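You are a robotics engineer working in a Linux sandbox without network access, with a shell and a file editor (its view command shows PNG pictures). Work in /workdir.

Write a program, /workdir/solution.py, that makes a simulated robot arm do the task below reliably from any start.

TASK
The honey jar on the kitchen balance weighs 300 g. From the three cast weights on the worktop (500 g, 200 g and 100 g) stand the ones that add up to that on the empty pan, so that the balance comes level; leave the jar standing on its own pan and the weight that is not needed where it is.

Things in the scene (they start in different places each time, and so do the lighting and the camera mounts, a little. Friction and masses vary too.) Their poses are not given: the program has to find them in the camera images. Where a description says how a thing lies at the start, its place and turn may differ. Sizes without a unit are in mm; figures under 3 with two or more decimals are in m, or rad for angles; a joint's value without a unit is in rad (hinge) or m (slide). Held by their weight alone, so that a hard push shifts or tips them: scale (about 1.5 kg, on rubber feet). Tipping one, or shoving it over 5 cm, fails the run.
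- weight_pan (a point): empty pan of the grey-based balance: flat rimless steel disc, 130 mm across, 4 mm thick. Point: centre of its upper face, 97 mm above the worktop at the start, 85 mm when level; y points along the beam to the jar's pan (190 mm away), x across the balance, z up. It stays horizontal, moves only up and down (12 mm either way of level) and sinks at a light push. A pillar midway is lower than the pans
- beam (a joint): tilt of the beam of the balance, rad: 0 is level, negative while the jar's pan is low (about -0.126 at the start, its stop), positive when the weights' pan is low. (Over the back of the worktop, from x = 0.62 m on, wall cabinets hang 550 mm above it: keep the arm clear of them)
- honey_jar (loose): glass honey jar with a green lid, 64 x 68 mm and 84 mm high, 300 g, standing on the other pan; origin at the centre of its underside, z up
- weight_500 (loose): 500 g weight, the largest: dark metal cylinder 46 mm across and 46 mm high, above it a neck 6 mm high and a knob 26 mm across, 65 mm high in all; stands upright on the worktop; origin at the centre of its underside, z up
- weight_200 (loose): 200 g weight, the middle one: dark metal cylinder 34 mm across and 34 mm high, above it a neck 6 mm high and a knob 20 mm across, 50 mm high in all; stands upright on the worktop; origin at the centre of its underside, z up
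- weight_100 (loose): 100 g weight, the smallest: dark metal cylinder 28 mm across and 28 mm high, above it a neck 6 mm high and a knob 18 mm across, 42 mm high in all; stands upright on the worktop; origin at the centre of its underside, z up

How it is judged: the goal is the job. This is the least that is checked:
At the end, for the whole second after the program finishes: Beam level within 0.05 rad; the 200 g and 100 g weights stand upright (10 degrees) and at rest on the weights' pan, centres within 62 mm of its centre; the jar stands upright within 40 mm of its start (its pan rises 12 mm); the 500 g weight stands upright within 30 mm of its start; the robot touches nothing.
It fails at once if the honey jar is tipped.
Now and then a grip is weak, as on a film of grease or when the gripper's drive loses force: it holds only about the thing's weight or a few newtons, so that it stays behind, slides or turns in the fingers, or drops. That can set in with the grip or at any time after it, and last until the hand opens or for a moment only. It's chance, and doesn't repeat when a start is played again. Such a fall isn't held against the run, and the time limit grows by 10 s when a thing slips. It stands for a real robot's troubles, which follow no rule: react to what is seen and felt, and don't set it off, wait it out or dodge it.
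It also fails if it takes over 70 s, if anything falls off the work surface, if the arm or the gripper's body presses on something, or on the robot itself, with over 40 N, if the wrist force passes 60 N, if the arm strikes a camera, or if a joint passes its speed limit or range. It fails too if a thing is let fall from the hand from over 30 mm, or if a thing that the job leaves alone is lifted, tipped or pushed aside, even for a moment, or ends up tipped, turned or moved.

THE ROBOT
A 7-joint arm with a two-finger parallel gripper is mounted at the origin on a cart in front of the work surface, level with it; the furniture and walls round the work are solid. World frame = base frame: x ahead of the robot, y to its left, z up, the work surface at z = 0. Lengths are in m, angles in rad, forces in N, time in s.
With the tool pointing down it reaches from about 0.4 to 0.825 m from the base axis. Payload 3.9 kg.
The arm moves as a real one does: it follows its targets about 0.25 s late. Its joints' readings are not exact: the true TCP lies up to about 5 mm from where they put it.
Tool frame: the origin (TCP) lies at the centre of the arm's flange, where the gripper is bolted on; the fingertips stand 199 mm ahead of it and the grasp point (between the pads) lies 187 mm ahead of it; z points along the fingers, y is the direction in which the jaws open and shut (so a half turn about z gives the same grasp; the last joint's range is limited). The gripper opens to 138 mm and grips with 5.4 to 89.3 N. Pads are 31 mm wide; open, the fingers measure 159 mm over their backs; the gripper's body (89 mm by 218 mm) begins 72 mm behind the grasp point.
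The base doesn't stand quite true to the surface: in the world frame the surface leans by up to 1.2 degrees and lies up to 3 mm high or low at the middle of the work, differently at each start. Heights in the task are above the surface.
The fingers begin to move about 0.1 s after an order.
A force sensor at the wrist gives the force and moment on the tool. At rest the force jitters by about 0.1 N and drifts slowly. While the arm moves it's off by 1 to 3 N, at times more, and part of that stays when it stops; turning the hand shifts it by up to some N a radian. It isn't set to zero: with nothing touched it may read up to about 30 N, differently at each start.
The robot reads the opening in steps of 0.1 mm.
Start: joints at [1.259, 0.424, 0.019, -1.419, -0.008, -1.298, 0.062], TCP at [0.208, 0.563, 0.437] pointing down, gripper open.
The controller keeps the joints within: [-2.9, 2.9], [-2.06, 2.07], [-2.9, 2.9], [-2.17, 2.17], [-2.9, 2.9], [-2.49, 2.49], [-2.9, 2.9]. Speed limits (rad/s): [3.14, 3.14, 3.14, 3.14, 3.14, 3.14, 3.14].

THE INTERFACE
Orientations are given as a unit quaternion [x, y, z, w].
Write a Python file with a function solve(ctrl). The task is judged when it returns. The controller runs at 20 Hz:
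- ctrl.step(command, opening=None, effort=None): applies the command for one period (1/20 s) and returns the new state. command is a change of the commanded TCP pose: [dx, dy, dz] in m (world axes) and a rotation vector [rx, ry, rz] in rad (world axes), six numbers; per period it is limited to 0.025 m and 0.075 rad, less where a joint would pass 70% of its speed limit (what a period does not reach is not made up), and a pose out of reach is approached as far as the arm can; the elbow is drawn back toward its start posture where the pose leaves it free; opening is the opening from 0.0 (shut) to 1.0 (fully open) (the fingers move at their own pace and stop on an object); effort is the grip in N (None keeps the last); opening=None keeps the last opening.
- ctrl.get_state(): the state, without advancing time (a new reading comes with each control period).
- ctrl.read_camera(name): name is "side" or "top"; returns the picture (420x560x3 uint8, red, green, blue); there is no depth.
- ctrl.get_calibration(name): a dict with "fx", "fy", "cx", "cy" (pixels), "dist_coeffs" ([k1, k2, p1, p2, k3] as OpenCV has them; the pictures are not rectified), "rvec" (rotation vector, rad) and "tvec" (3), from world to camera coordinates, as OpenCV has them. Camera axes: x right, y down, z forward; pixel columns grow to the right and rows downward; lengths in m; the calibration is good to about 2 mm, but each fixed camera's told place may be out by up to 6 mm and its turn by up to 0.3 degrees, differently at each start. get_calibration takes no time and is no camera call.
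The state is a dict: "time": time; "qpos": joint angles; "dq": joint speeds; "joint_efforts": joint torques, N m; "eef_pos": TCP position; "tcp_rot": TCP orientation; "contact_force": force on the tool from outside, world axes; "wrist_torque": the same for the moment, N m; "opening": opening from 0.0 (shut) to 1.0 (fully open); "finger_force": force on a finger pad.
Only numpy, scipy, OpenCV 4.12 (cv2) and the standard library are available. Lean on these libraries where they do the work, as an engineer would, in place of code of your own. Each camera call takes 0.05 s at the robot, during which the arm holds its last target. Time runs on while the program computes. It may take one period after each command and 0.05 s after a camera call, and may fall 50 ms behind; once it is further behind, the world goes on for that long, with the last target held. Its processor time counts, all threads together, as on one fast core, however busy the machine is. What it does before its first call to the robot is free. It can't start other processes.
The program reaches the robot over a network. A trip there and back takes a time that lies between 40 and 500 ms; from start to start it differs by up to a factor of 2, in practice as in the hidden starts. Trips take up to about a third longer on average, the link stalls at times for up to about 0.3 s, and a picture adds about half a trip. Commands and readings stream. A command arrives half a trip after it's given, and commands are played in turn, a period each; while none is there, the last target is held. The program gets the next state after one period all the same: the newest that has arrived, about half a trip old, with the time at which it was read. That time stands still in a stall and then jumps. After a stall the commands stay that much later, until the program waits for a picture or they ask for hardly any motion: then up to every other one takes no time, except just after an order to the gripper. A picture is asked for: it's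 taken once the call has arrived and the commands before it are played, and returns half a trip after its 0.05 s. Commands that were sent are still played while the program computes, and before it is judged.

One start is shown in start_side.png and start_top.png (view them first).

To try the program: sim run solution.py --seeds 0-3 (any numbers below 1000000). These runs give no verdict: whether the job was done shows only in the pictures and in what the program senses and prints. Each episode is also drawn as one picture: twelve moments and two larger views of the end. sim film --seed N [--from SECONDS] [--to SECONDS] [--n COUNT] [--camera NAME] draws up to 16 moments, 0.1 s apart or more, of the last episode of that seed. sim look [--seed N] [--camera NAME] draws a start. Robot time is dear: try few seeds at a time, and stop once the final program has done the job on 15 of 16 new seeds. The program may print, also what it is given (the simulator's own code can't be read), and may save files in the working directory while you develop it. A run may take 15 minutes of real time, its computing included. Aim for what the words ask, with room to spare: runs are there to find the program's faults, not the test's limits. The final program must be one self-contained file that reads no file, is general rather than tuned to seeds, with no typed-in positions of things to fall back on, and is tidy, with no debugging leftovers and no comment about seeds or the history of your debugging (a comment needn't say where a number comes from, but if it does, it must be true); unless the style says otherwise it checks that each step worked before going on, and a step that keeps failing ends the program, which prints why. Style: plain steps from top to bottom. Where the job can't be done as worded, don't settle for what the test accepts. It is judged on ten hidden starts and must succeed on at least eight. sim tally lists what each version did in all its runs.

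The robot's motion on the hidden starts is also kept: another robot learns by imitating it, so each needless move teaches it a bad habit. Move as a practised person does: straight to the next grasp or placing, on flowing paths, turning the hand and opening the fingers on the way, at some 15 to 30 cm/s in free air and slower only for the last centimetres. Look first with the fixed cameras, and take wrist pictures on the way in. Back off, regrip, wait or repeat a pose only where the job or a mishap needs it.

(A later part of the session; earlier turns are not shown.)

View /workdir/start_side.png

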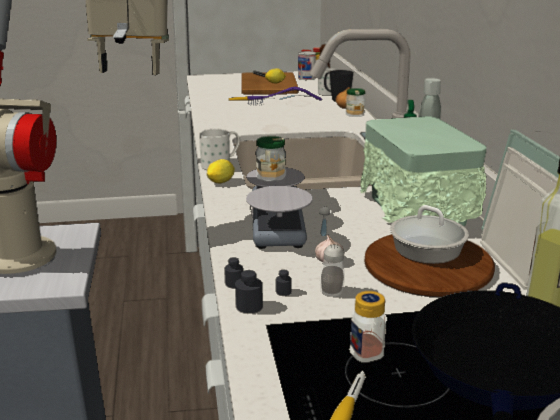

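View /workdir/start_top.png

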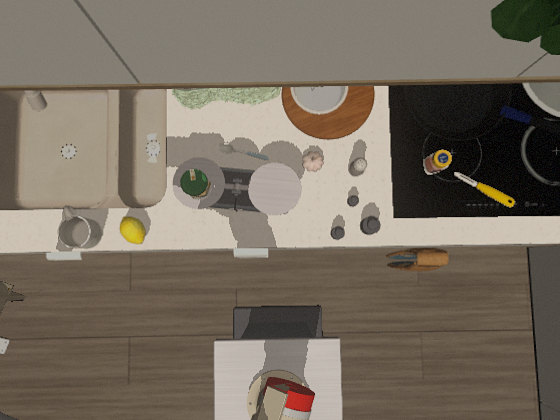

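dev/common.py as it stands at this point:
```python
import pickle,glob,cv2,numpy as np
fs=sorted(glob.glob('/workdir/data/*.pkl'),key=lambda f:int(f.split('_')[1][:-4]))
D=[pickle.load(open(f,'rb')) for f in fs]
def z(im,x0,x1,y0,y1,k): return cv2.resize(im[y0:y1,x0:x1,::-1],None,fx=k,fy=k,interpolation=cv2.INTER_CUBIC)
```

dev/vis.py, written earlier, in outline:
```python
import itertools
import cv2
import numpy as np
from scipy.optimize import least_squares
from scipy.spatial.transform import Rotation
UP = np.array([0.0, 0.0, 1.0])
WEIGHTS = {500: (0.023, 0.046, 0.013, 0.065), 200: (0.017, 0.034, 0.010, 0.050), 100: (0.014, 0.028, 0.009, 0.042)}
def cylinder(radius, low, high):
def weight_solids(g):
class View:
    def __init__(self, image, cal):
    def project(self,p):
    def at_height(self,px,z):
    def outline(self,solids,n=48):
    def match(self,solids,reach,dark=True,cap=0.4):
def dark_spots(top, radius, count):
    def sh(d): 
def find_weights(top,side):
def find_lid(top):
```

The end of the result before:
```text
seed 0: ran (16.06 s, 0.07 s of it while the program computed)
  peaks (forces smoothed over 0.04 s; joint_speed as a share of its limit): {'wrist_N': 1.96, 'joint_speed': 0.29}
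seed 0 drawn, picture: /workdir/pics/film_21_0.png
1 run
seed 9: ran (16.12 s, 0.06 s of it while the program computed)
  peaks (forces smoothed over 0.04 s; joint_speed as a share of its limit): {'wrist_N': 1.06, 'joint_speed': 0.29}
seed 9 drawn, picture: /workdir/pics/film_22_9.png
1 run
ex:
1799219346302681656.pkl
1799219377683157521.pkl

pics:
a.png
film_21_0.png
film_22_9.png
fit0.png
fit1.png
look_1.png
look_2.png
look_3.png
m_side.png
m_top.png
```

```bash
cd /workdir; cat > dev/b.py <<'E'
from common import *
from vis import *
np.set_printoptions(precision=4,suppress=True,linewidth=200)
for j,f in enumerate(sorted(glob.glob('/workdir/ex/*.pkl'))):
    e=pickle.load(open(f,'rb'))
    a=np.hstack([z(s['top'],250,410,110,290,3) for s in e['shots'][1:5]])
    b=np.hstack([z(s['side'],190,350,90,320,3) for s in e['shots'][1:5]])
    cv2.imwrite(f'/workdir/pics/e{j}.png',np.vstack([a,b]))
    for s in e['shots']: print(s['s0']['time'],s['state']['time'],s['state']['eef_pos'],s['state']['qpos'],s['state']['opening'])
    if j==0:
      for p,q,s in e['log'][::3][:60]: print('%.2f'%s['time'],p,s['eef_pos']-p,(Rotation.from_quat(s['tcp_rot'])*Rotation.from_quat(q).inv()).as_rotvec(),s['contact_force'].round(1),'%.3f'%s['opening'])
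E
python3 dev/b.py
```

View /workdir/pics/film_21_0.png

View /workdir/pics/e0.png

View /workdir/pics/e1.png

```text
0.0 0.275 [0.2018 0.5636 0.4335] [ 1.2629  0.4243  0.026  -1.428  -0.0052 -1.2944  0.0597] 1.0000436109899693
5.8583 6.1833 [ 0.4531 -0.2433  0.2908] [-0.3132  0.44   -0.1571 -1.8213  0.0947 -0.8886 -2.0746] 0.49952027911033575
7.9833 8.3167 [ 0.454  -0.2435  0.2914] [-0.2551  0.4565 -0.2349 -1.8071  0.1361 -0.8887 -1.3262] 0.49952027911033575
10.1167 10.4667 [ 0.455  -0.2439  0.292 ] [-0.2199  0.4684 -0.2817 -1.7968  0.1577 -0.8911 -0.5602] 0.49952027911033575
12.2667 12.6 [ 0.4546 -0.2437  0.2923] [-0.1996  0.4752 -0.3088 -1.792   0.1691 -0.8969  0.2148] 0.49952027911033575
14.4 14.725 [ 0.4548 -0.2438  0.293 ] [-0.1897  0.4795 -0.3233 -1.7868  0.1773 -0.9047  0.9927] 1.0000436109899693
0.41 [0.202  0.5634 0.4335] [-0.0002  0.0002  0.    ] [ 0.     -0.     -0.0001] [  6.9  13.3 -22.9] 1.000
0.56 [0.2053 0.5603 0.4334] [-0.0035  0.0033  0.0001] [ 0.      0.     -0.0017] [  6.9  13.4 -23.1] 0.986
0.70 [0.2124 0.5536 0.4333] [-0.0104  0.0098  0.0005] [ 0.0006  0.0003 -0.0048] [  5.9  13.6 -23.3] 0.754
0.86 [0.2228 0.5435 0.4332] [-0.014   0.0163  0.0031] [ 0.0034 -0.0031 -0.0133] [  7.4  12.7 -23.1] 0.519
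1.00 [0.2363 0.5302 0.4329] [-0.0187  0.0235  0.0054] [ 0.0063 -0.0062 -0.0203] [  7.   14.1 -23.5] 0.501
1.15 [0.2525 0.5138 0.4327] [-0.0237  0.0295  0.005 ] [ 0.0042 -0.0081 -0.025 ] [  7.2  13.9 -23.2] 0.501
1.31 [0.2711 0.4944 0.4324] [-0.0279  0.0348  0.0048] [ 0.0032 -0.0085 -0.0283] [  5.3  14.4 -23.6] 0.500
1.46 [0.2916 0.4722 0.432 ] [-0.0325  0.0408  0.0048] [ 0.0032 -0.0079 -0.0313] [  7.   13.6 -23.7] 0.500
1.61 [0.3135 0.4472 0.4317] [-0.0361  0.0467  0.0049] [ 0.0033 -0.0079 -0.0338] [  6.9  15.3 -22.6] 0.500
1.76 [0.3365 0.4195 0.4313] [-0.0387  0.0525  0.0051] [ 0.0035 -0.0079 -0.0361] [  6.5  14.7 -24.2] 0.500
1.91 [0.3599 0.3892 0.4308] [-0.0403  0.0581  0.0053] [ 0.0036 -0.008  -0.038 ] [  7.3  13.5 -23. ] 0.500
2.05 [0.3831 0.3563 0.4304] [-0.042   0.0652  0.0054] [ 0.0037 -0.008  -0.0405] [  8.3  14.2 -22.8] 0.500
2.20 [0.4054 0.3207 0.4299] [-0.0411  0.0707  0.0056] [ 0.0037 -0.008  -0.042 ] [  5.4  13.7 -22.9] 0.500
2.36 [0.4259 0.2827 0.4293] [-0.0373  0.0743  0.0057] [ 0.0038 -0.008  -0.0424] [  6.1  14.2 -23.6] 0.500
2.51 [0.4437 0.2423 0.4286] [-0.0329  0.0793  0.0059] [ 0.0038 -0.008  -0.0433] [  5.9  12.9 -24.1] 0.500
2.65 [0.4579 0.1999 0.4279] [-0.0278  0.0861  0.0062] [ 0.0038 -0.0079 -0.0449] [  7.3  13.8 -23. ] 0.500
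2.80 [0.4677 0.156  0.4269] [-0.0197  0.0898  0.0065] [ 0.0038 -0.0079 -0.0453] [  7.9  13.8 -24.6] 0.500
2.96 [0.4728 0.1115 0.4256] [-0.0098  0.0898  0.007 ] [ 0.0037 -0.0079 -0.0446] [  6.5  13.9 -22.3] 0.500
3.11 [0.4739 0.0671 0.424 ] [-0.0009  0.0904  0.0076] [ 0.0037 -0.0079 -0.0444] [  8.2  15.1 -23.4] 0.500
3.26 [0.4723 0.0236 0.422 ] [0.0063 0.0896 0.0085] [ 0.0036 -0.0079 -0.0441] [  7.8  14.1 -22.8] 0.500
3.41 [ 0.4695 -0.0186  0.4195] [0.0106 0.0876 0.0095] [ 0.0036 -0.0079 -0.0434] [  5.7  13.4 -22.5] 0.500
3.56 [ 0.4664 -0.0592  0.416 ] [0.0127 0.0847 0.011 ] [ 0.0036 -0.0078 -0.0425] [  7.6  11.9 -23.9] 0.500
3.70 [ 0.463  -0.0978  0.4109] [0.0138 0.0834 0.0138] [ 0.0037 -0.008  -0.0421] [  6.8  13.  -22.9] 0.500
3.86 [ 0.4595 -0.1336  0.4035] [0.013  0.0763 0.0199] [ 0.0045 -0.013  -0.0399] [  6.9  13.8 -23.1] 0.500
4.01 [ 0.4561 -0.166   0.3932] [0.0122 0.0705 0.026 ] [ 0.0047 -0.0129 -0.0382] [  6.4  14.7 -23. ] 0.500
4.16 [ 0.4529 -0.1938  0.3792] [0.0114 0.0627 0.0323] [ 0.0044 -0.0119 -0.0363] [  6.7  11.6 -23.5] 0.500
4.31 [ 0.4503 -0.2154  0.3617] [0.0104 0.0521 0.0395] [ 0.004  -0.0116 -0.0346] [  6.5  13.9 -23.5] 0.500
4.46 [ 0.4485 -0.2298  0.3422] [0.0085 0.0371 0.0462] [ 0.0013 -0.0133 -0.0362] [  7.6  14.1 -23.5] 0.500
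4.61 [ 0.4475 -0.2376  0.3235] [0.0055 0.0208 0.0481] [ 0.0005 -0.0124 -0.0392] [  6.7  13.9 -22.8] 0.500
4.76 [ 0.4471 -0.241   0.3078] [0.0033 0.0072 0.0444] [ 0.0001 -0.0108 -0.0407] [  5.5  11.5 -22.8] 0.500
4.91 [ 0.4469 -0.2421  0.2965] [0.0054 0.0039 0.035 ] [ 0.0037 -0.0079 -0.0279] [  7.2  13.4 -23. ] 0.500
5.06 [ 0.4469 -0.2423  0.2902] [0.0062 0.0016 0.0245] [ 0.0048 -0.0058 -0.0198] [  6.6  12.9 -23.8] 0.500
5.20 [ 0.4469 -0.2423  0.289 ] [0.0064 0.0005 0.0144] [ 0.0054 -0.0051 -0.0147] [  6.3  12.7 -23.7] 0.500
5.36 [ 0.4469 -0.2423  0.289 ] [0.0067 0.0006 0.0072] [ 0.0069 -0.0058 -0.0119] [  6.3  13.9 -23.1] 0.500
5.51 [ 0.4469 -0.2423  0.289 ] [0.0074 0.0018 0.0048] [ 0.0069 -0.0062 -0.0065] [  6.2  13.2 -23. ] 0.500
5.66 [ 0.4469 -0.2423  0.289 ] [0.0072 0.0013 0.0039] [ 0.0063 -0.0052 -0.0068] [  6.3  13.5 -23. ] 0.500
5.81 [ 0.4469 -0.2423  0.289 ] [0.0066 0.     0.0031] [ 0.0063 -0.004  -0.0096] [  6.6  13.9 -23. ] 0.500
6.28 [ 0.4469 -0.2423  0.289 ] [ 0.0062 -0.001   0.0017] [ 0.0067 -0.0017  0.0066] [  6.4  13.9 -23.6] 0.500
6.42 [ 0.4469 -0.2423  0.289 ] [ 0.0061 -0.0009  0.0027] [ 0.006  -0.0036  0.089 ] [  6.2  13.8 -23.3] 0.500
6.58 [ 0.4469 -0.2423  0.289 ] [ 0.0062 -0.0007  0.003 ] [ 0.0055 -0.0045  0.1934] [  5.9  13.5 -23.1] 0.500
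6.73 [ 0.4469 -0.2423  0.289 ] [0.0058 0.0004 0.0036] [ 0.0047 -0.0054  0.271 ] [  6.4  13.4 -23.2] 0.500
6.88 [ 0.4469 -0.2423  0.289 ] [0.004  0.001  0.0048] [ 0.004  -0.0071  0.3049] [  7.6  13.9 -21.7] 0.500
7.03 [ 0.4469 -0.2423  0.289 ] [0.0024 0.0016 0.0044] [ 0.0054 -0.0051  0.2995] [  7.1  13.  -23.4] 0.500
7.18 [ 0.4469 -0.2423  0.289 ] [0.0025 0.0016 0.0045] [ 0.0044 -0.0057  0.228 ] [  7.2  14.2 -22.5] 0.500
7.33 [ 0.4469 -0.2423  0.289 ] [0.0026 0.0016 0.0045] [ 0.0034 -0.0064  0.1197] [  7.8  13.  -23.2] 0.500
7.47 [ 0.4469 -0.2423  0.289 ] [0.0026 0.0016 0.0044] [ 0.0034 -0.006   0.0414] [  7.9  13.6 -23.2] 0.500
7.63 [ 0.4469 -0.2423  0.289 ] [0.0034 0.0013 0.0046] [ 0.0029 -0.0068  0.0042] [  8.1  14.  -23.3] 0.500
7.78 [ 0.4469 -0.2423  0.289 ] [ 0.0037 -0.0008  0.0046] [ 0.0015 -0.0068 -0.0113] [  8.1  13.7 -23.4] 0.500
7.93 [ 0.4469 -0.2423  0.289 ] [ 0.0051 -0.0005  0.0038] [ 0.0014 -0.0061 -0.0121] [  8.1  14.1 -23. ] 0.500
8.42 [ 0.4469 -0.2423  0.289 ] [ 0.0072 -0.0013  0.0023] [ 0.0001 -0.0055  0.0069] [  7.6  13.4 -22.8] 0.500
8.57 [ 0.4469 -0.2423  0.289 ] [ 0.0073 -0.0013  0.0031] [-0.0007 -0.0071  0.0887] [  8.1  13.3 -23. ] 0.500
8.72 [ 0.4469 -0.2423  0.289 ] [ 0.0072 -0.0013  0.0038] [-0.0016 -0.0082  0.1895] [  7.8  13.  -22.4] 0.500
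8.87 [ 0.4469 -0.2423  0.289 ] [ 0.0073 -0.0001  0.0042] [-0.0027 -0.0088  0.2712] [  7.8  13.5 -23.6] 0.500
9.02 [ 0.4469 -0.2423  0.289 ] [0.0058 0.0002 0.0055] [-0.0043 -0.0108  0.3052] [  7.7  12.8 -22.8] 0.500
9.17 [ 0.4469 -0.2423  0.289 ] [0.0043 0.0007 0.0052] [-0.0042 -0.0099  0.2912] [  8.   13.  -23.5] 0.500
9.32 [ 0.4469 -0.2423  0.289 ] [0.0045 0.0006 0.0054] [-0.0052 -0.0104  0.228 ] [  8.5  12.7 -23.3] 0.500
9.45 [ 0.4469 -0.2423  0.289 ] [0.0045 0.0007 0.0054] [-0.0053 -0.0102  0.1318] [  8.5  12.4 -22.5] 0.500
9.62 [ 0.4469 -0.2423  0.289 ] [0.0046 0.0007 0.0054] [-0.0053 -0.01    0.0381] [  9.2  12.  -22.8] 0.500
9.77 [ 0.4469 -0.2423  0.289 ] [0.0044 0.0005 0.0054] [-0.0047 -0.0096  0.0027] [  8.1  12.7 -22.9] 0.500
9.92 [ 0.4469 -0.2423  0.289 ] [ 0.0047 -0.0011  0.005 ] [-0.0059 -0.008  -0.0107] [  8.5  12.  -22.8] 0.500
0.0 0.325 [0.2012 0.5638 0.4335] [ 1.2635  0.4243  0.0262 -1.428  -0.0033 -1.2943  0.0581] 1.0000436109899693
5.6833 6.0667 [ 0.512 -0.201  0.291] [-0.228   0.4898 -0.1232 -1.7318  0.0817 -0.9231 -1.9444] 0.49952027911033575
7.8667 8.2417 [ 0.5127 -0.2012  0.2914] [-0.1672  0.5078 -0.2079 -1.7159  0.1278 -0.9253 -1.1989] 0.49952027911033575
10.0417 10.425 [ 0.5139 -0.2015  0.2916] [-0.132   0.521  -0.2566 -1.7048  0.1512 -0.9286 -0.4339] 0.49952027911033575
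12.225 12.5917 [ 0.5136 -0.2014  0.2921] [-0.1127  0.5282 -0.284  -1.6986  0.1641 -0.9367  0.3402] 0.49952027911033575
14.3917 14.7833 [ 0.5138 -0.2015  0.2932] [-0.1053  0.5313 -0.2961 -1.6929  0.1732 -0.9459  1.1178] 1.0000436109899693
```

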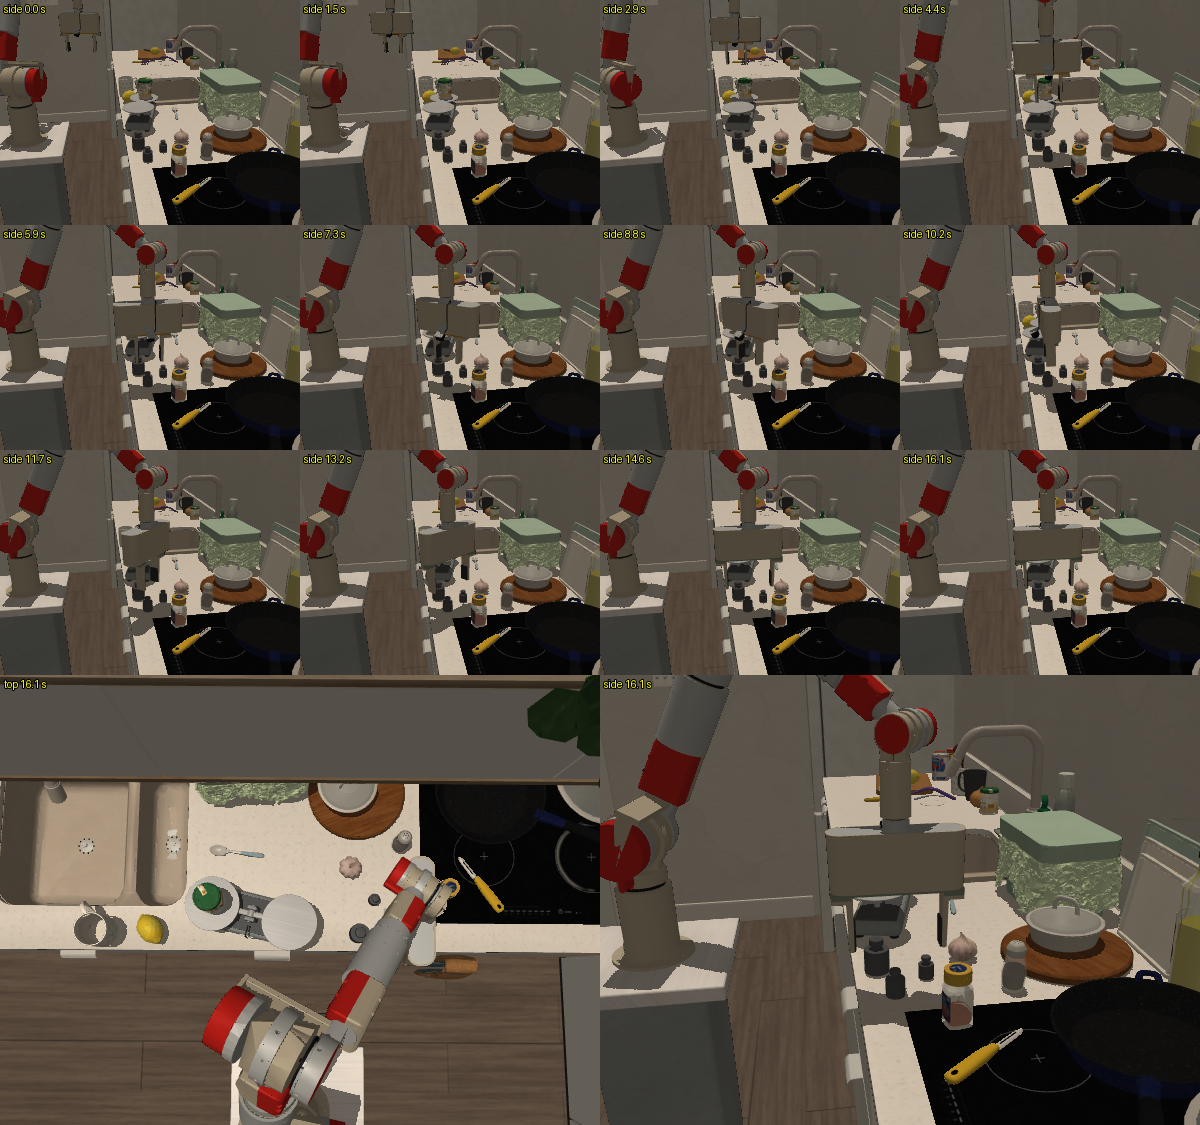

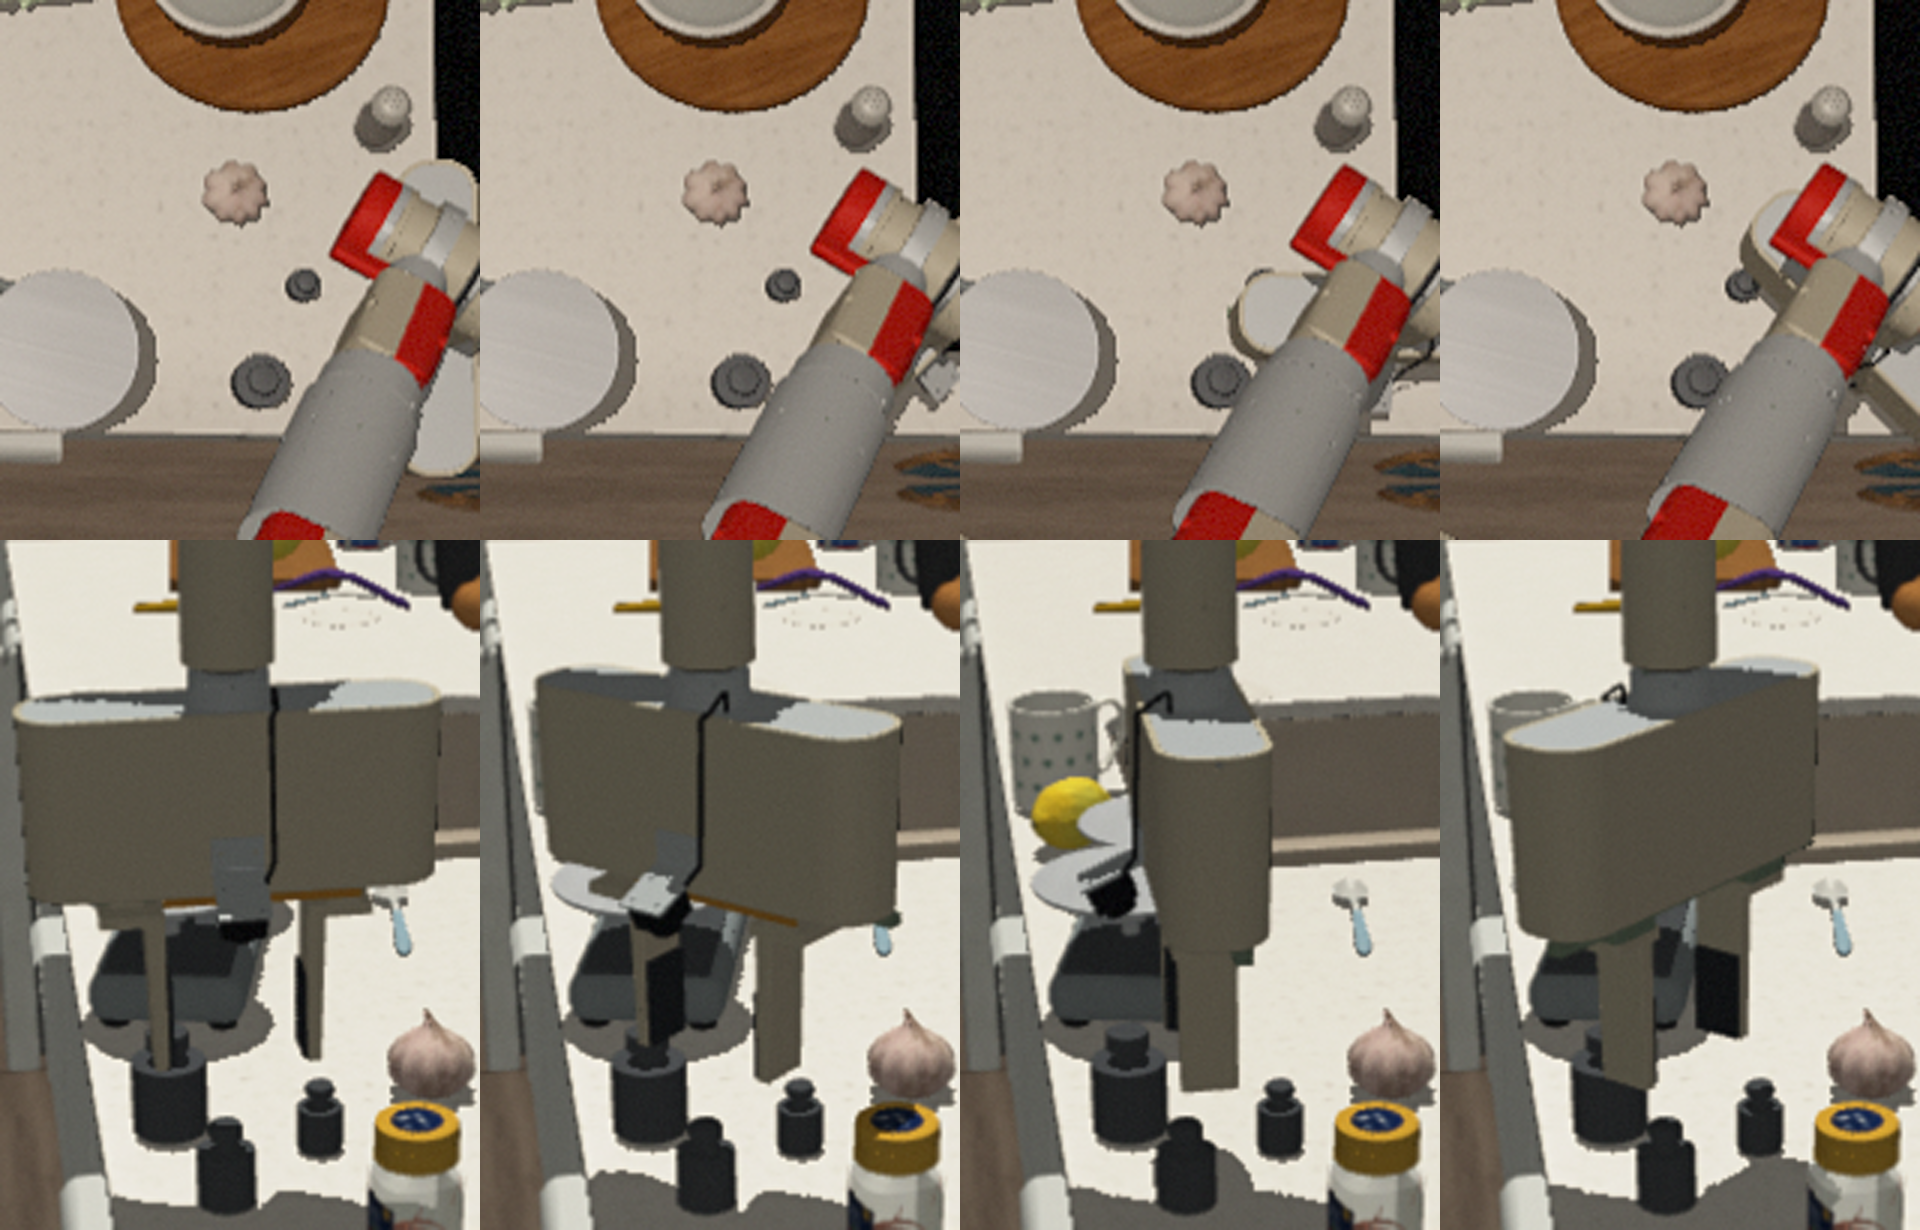

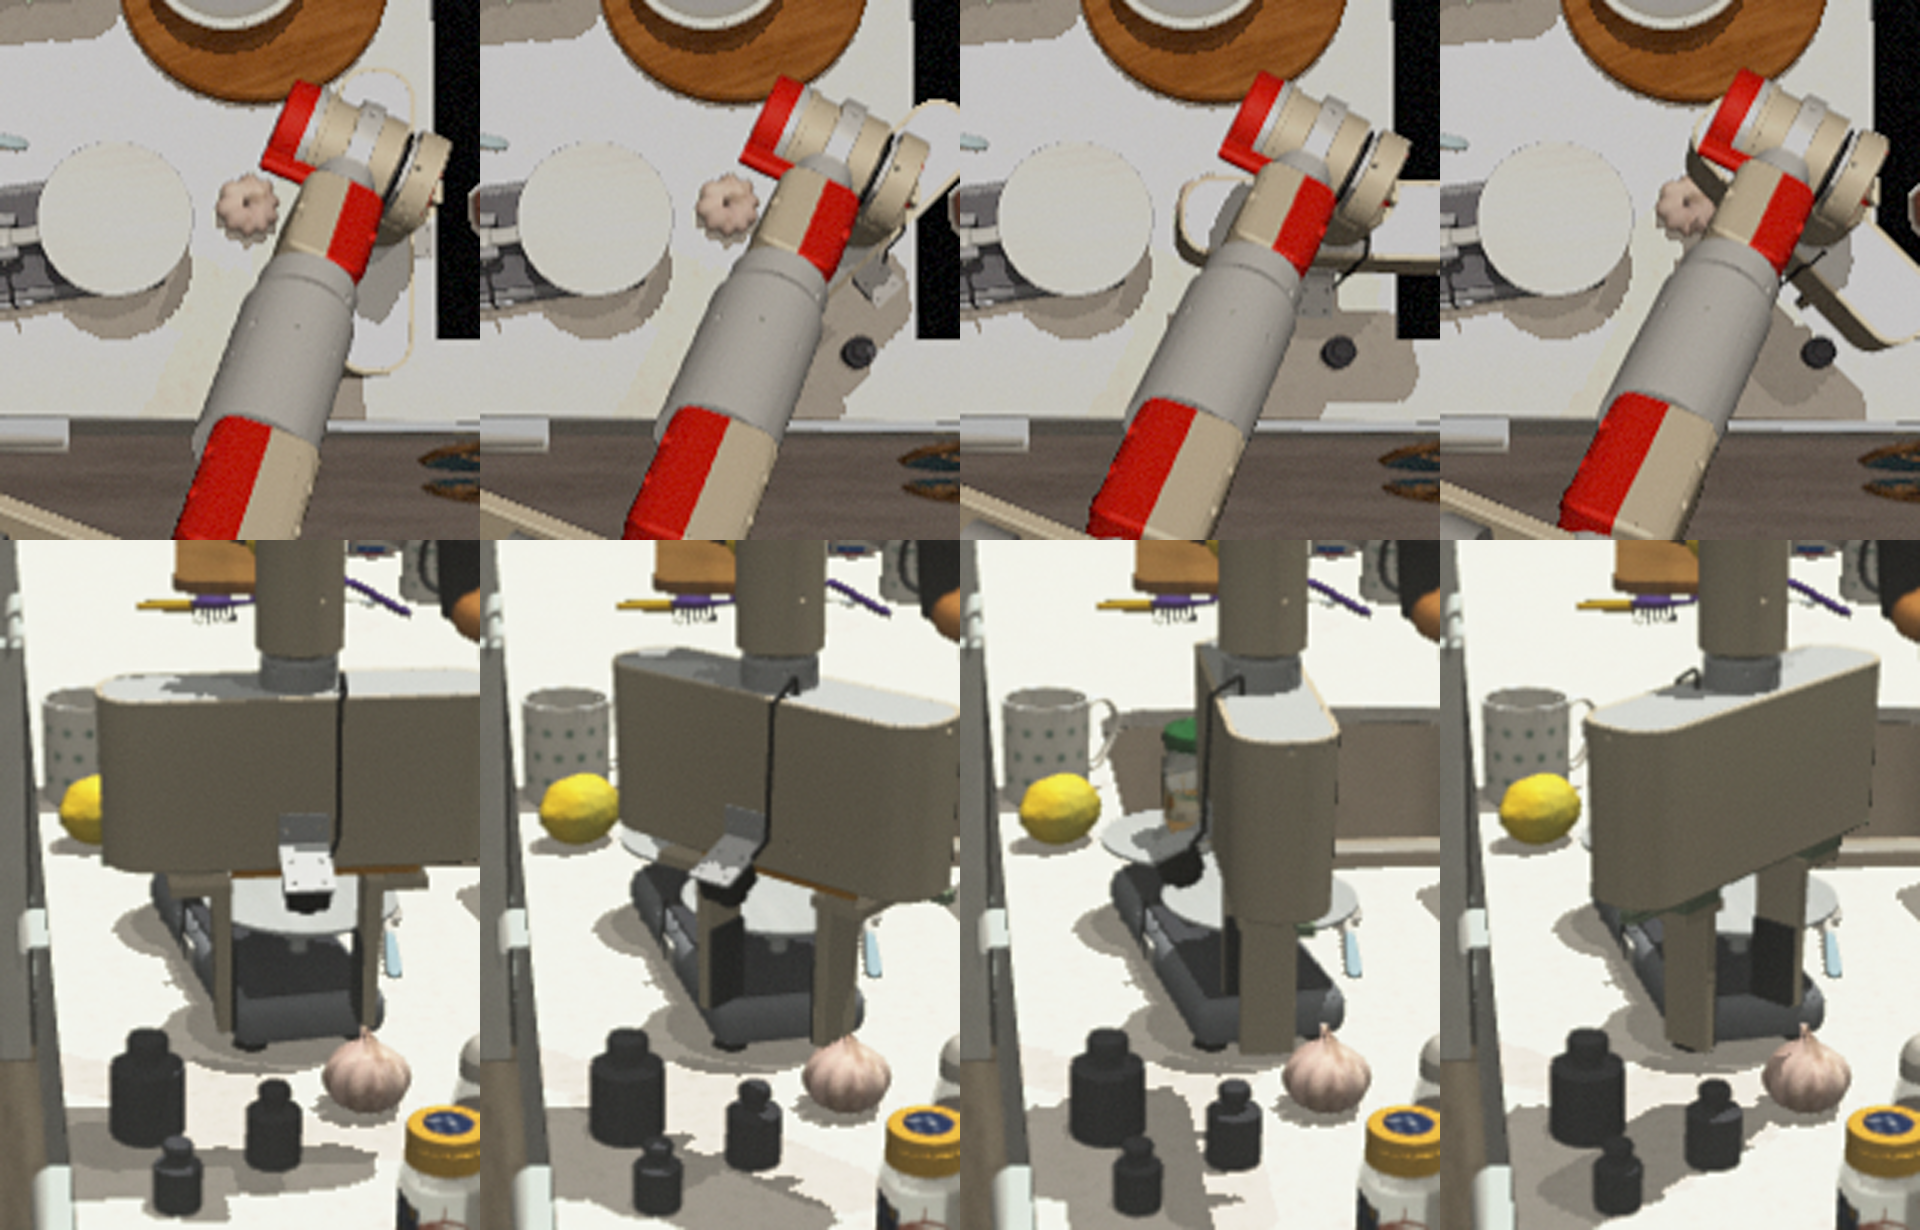

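```bash
cd /workdir; cat > dev/c.py <<'E'
from common import *
from vis import *
from scipy.optimize import minimize
np.set_printoptions(precision=4,suppress=True,linewidth=200)
def box(x,y,zz): return np.array(list(itertools.product(x,y,zz)))
def body(hx,hy,r,z0,z1,cx=0):
    c=cylinder(r,z0,z1); return c+np.c_[np.sign(c[:,0]+1e-9)*(hx-r)+cx,np.sign(c[:,1]+1e-9)*(hy-r),0*c[:,0]]
def model(par,gap):
    return [body(*par[:6])]+[box((-.0155,.0155),(s*gap/2,s*(gap/2+.0105)),(.11,.199)) for s in(-1,1)]+[cylinder(par[6],-0.12,0)]
E=[pickle.load(open(f,'rb')) for f in sorted(glob.glob('/workdir/ex/*.pkl'))]
V=[[(View(s['top'],e['cal']['top']),View(s['side'],e['cal']['side']),s['state']) for s in e['shots'][1:]] for e in E]
def place(par,st):
    R=Rotation.from_quat(st['tcp_rot']); return [R.apply(m)+st['eef_pos'] for m in model(par,st['opening']*.138)]
def sc(par): return -np.mean([v[1].match(place(par,v[2]),7,False,0.3)[1] for e in V for v in e])
par=np.array([.028,.108,.022,.02,.115,0,.024])
best=sc(par)
for stp in (.002,.001,.0005):
  for it in range(2):
    for i in range(len(par)):
      for sg in (1,-1):
        while True:
          q=par.copy();q[i]+=sg*stp;s=sc(q)
          if s<best:best,par=s,q
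          else:break
  print(par,best)
for j,e in enumerate(V):
  A=[]
  for top,side,st in e:
    so=place(par,st); sh,s=side.match(so,9,False,0.3); sh2,s2=top.match(so[:1],6,False,0.3); print(sh,s,sh2,s2)
    a=z(top.image,290,450,110,290,3);b=z(side.image,190,350,90,320,3)
    R=Rotation.from_quat(st['tcp_rot'])
    for v,im,o,ss,m in((top,a,(290,110),sh2,so[:1]),(side,b,(190,90),sh,so+[R.apply(box((-.062,-.028),(-.015,.015),(.09,.125)))+st['eef_pos']])):
      for q in v.outline(m)[0]+ss: cv2.circle(im,tuple(np.round((q-o+0.5)*3-0.5).astype(int)),0,(0,255,0),-1)
    A.append(np.vstack([a,b]))
  cv2.imwrite(f'/workdir/pics/e{j}.png',np.hstack(A[:4]))
E
python3 dev/c.py
```

View /workdir/pics/e1.png

```text
[0.026 0.108 0.02  0.016 0.113 0.    0.024] -0.6689293
[0.026 0.108 0.022 0.015 0.111 0.001 0.024] -0.67240286
[0.026  0.108  0.022  0.0145 0.111  0.0005 0.0235] -0.67661625
[-1.6  2. ] 0.69226176 [ 5.4 -1.2] 0.47335622
[-2.  -6.8] 0.7117985 [ 5.4 -2. ] 0.5021271
[-2. -8.] 0.72054046 [ 4.8 -2. ] 0.63910943
[-2.  -0.2] 0.6232375 [2.4 0.8] 0.53404856
[-1.8  2.4] 0.70950586 [ 3.4 -0.6] 0.55047077
[-4.   1.4] 0.66822255 [-4.8 -2.4] 0.38985908
[-4.2 -7.4] 0.6405456 [ 4.6 -3.6] 0.530024
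[-4. -8.] 0.6642713 [ 1.8 -2.2] 0.7060839
[-4.2  0.8] 0.62142 [ 2.2 -1. ] 0.6975424
[-4.6  1.8] 0.7143587 [ 1.2 -1.2] 0.4519112
```

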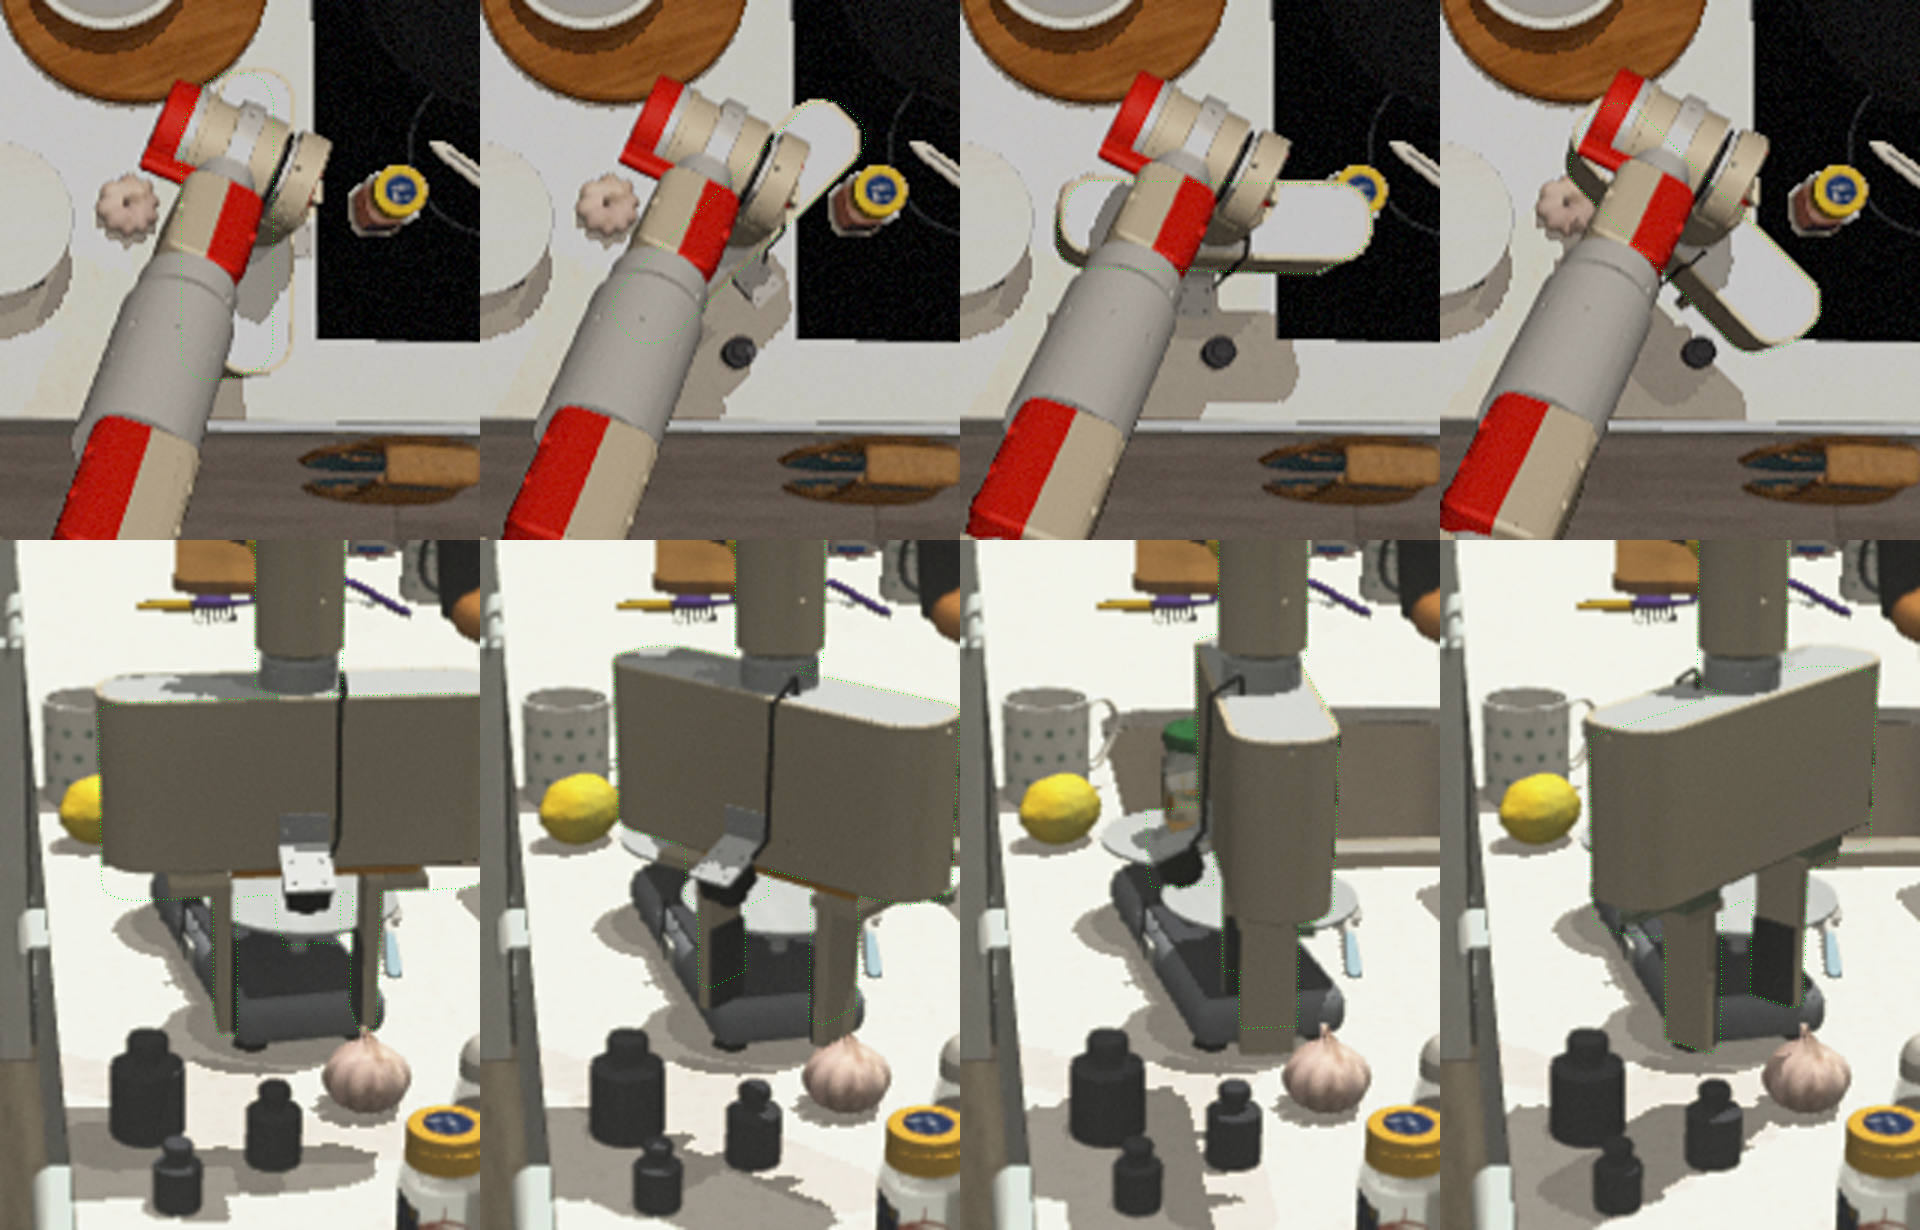

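```bash
cd /workdir; cat > dev/c.py <<'E'
from common import *
from vis import *
np.set_printoptions(precision=4,suppress=True,linewidth=200)
def box(x,y,zz): return np.array(list(itertools.product(x,y,zz)))
def slab(hx,hy,r,z0,cx=0):
    c=cylinder(r,z0,z0)[:32]; return c+np.c_[np.sign(c[:,0]+1e-9)*(hx-r)+cx,np.sign(c[:,1]+1e-9)*(hy-r),0*c[:,0]]
def model(p,gap):
    return [np.vstack([slab(p[0],p[1],p[2],p[3],p[5]),slab(p[7],p[8],p[2],p[4],p[5])])]+[box((-p[9],p[9]),(s*(gap/2+p[11]),s*(gap/2+p[10])),(.09,.199)) for s in(-1,1)]+[cylinder(p[6],-0.12,p[12]),cylinder(p[13],p[12]-.003,0.02)]
E=[pickle.load(open(f,'rb')) for f in sorted(glob.glob('/workdir/ex/*.pkl'))]
V=[[(View(s['top'],e['cal']['top']),View(s['side'],e['cal']['side']),s['state']) for s in e['shots'][1:]] for e in E]
def place(par,st):
    R=Rotation.from_quat(st['tcp_rot']); return [R.apply(m)+st['eef_pos'] for m in model(par,st['opening']*.138)]
def ev(v,so,sh):
    p,n=v.outline(so); f=lambda q: cv2.remap(v.log,(sh+q)[None].astype(np.float32),None,cv2.INTER_LINEAR)
    return np.tanh(np.linalg.norm(f(p+n*.8)-f(p-n*.8),axis=2)/.6).mean()
def sc(par): return -np.mean([ev(v[1],place(par,v[2]),par[14+2*j:16+2*j]*600) for j,e in enumerate(V) for v in e])
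par=np.array([.026,.108,.022,.015,.098,0,.024,.026,.108,.0155,.0105,0,0,.021,-2/600,0.5/600,-4.2/600,1/600])
best=sc(par)
for stp in (.002,.001,.0005,.00025):
  for it in range(3):
    for i in range(len(par)):
      for sg in (1,-1):
        while True:
          q=par.copy();q[i]+=sg*stp;s=sc(q)
          if s<best:best,par=s,q
          else:break
  print(par[:14],par[14:]*600,best)
for j,e in enumerate(V):
  A=[]
  for top,side,st in e:
    so=place(par,st); sh,s=side.match(so,9,False,0.4); sh2,s2=top.match(so[:1],6,False,0.3); print(sh,s,sh2,s2)
    b=z(side.image,190,350,90,320,4)
    R=Rotation.from_quat(st['tcp_rot'])
    for v,im,o,ss,m in ((side,b,(190,90),sh,so+[R.apply(box((-.062,-.028),(-.015,.015),(.09,.115)))+st['eef_pos']]),):
      for q in v.outline(m)[0]+ss: cv2.circle(im,tuple(np.round((q-o+0.5)*4-0.5).astype(int)),1,(0,255,0),-1)
    A.append(b)
  cv2.imwrite(f'/workdir/pics/e{j}.png',np.hstack(A[:3]))
E
python3 dev/c.py
```

View /workdir/pics/e0.png

```text
[ 0.028   0.11    0.022   0.017   0.1     0.      0.024   0.024   0.106   0.0135  0.0105  0.002  -0.02    0.021 ] [-2.   1.7 -4.2  1. ] -0.5309032
[ 0.026   0.109   0.021   0.016   0.1     0.      0.024   0.025   0.107   0.0145  0.0115  0.002  -0.02    0.021 ] [-2.   1.7 -4.2  1. ] -0.5389147
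[ 0.027   0.109   0.021   0.0165  0.1005  0.0005  0.0235  0.0245  0.107   0.0145  0.011   0.002  -0.0195  0.021 ] [-2.   1.4 -4.2  1. ] -0.54265845
[ 0.027   0.109   0.021   0.0165  0.1005  0.0003  0.0235  0.0245  0.1067  0.0145  0.011   0.0023 -0.0195  0.021 ] [-1.85  1.55 -4.2   0.85] -0.54390496
[-1.8  1. ] 0.6759756 [ 4.  -0.6] 0.49771246
[-2.   0.4] 0.6365653 [ 4.4 -1.6] 0.51133907
[-1.8  0.6] 0.7064775 [ 4.  -1.4] 0.65886754
[-1.8  1. ] 0.6030593 [0.2 0.2] 0.47526214
[-2.   1.6] 0.7045746 [ 2.8 -1. ] 0.57727635
[-4.2  1. ] 0.6576318 [-6.2 -1. ] 0.38819858
[-4.   0.2] 0.60196614 [ 3.4 -3.2] 0.5275668
[-4.   0.8] 0.62300205 [ 1.4 -1.8] 0.69926465
[-4.4  0.8] 0.5898311 [ 1.4 -0.8] 0.66851294
[-4.4  1. ] 0.7275115 [-0.6 -1. ] 0.45671555
```

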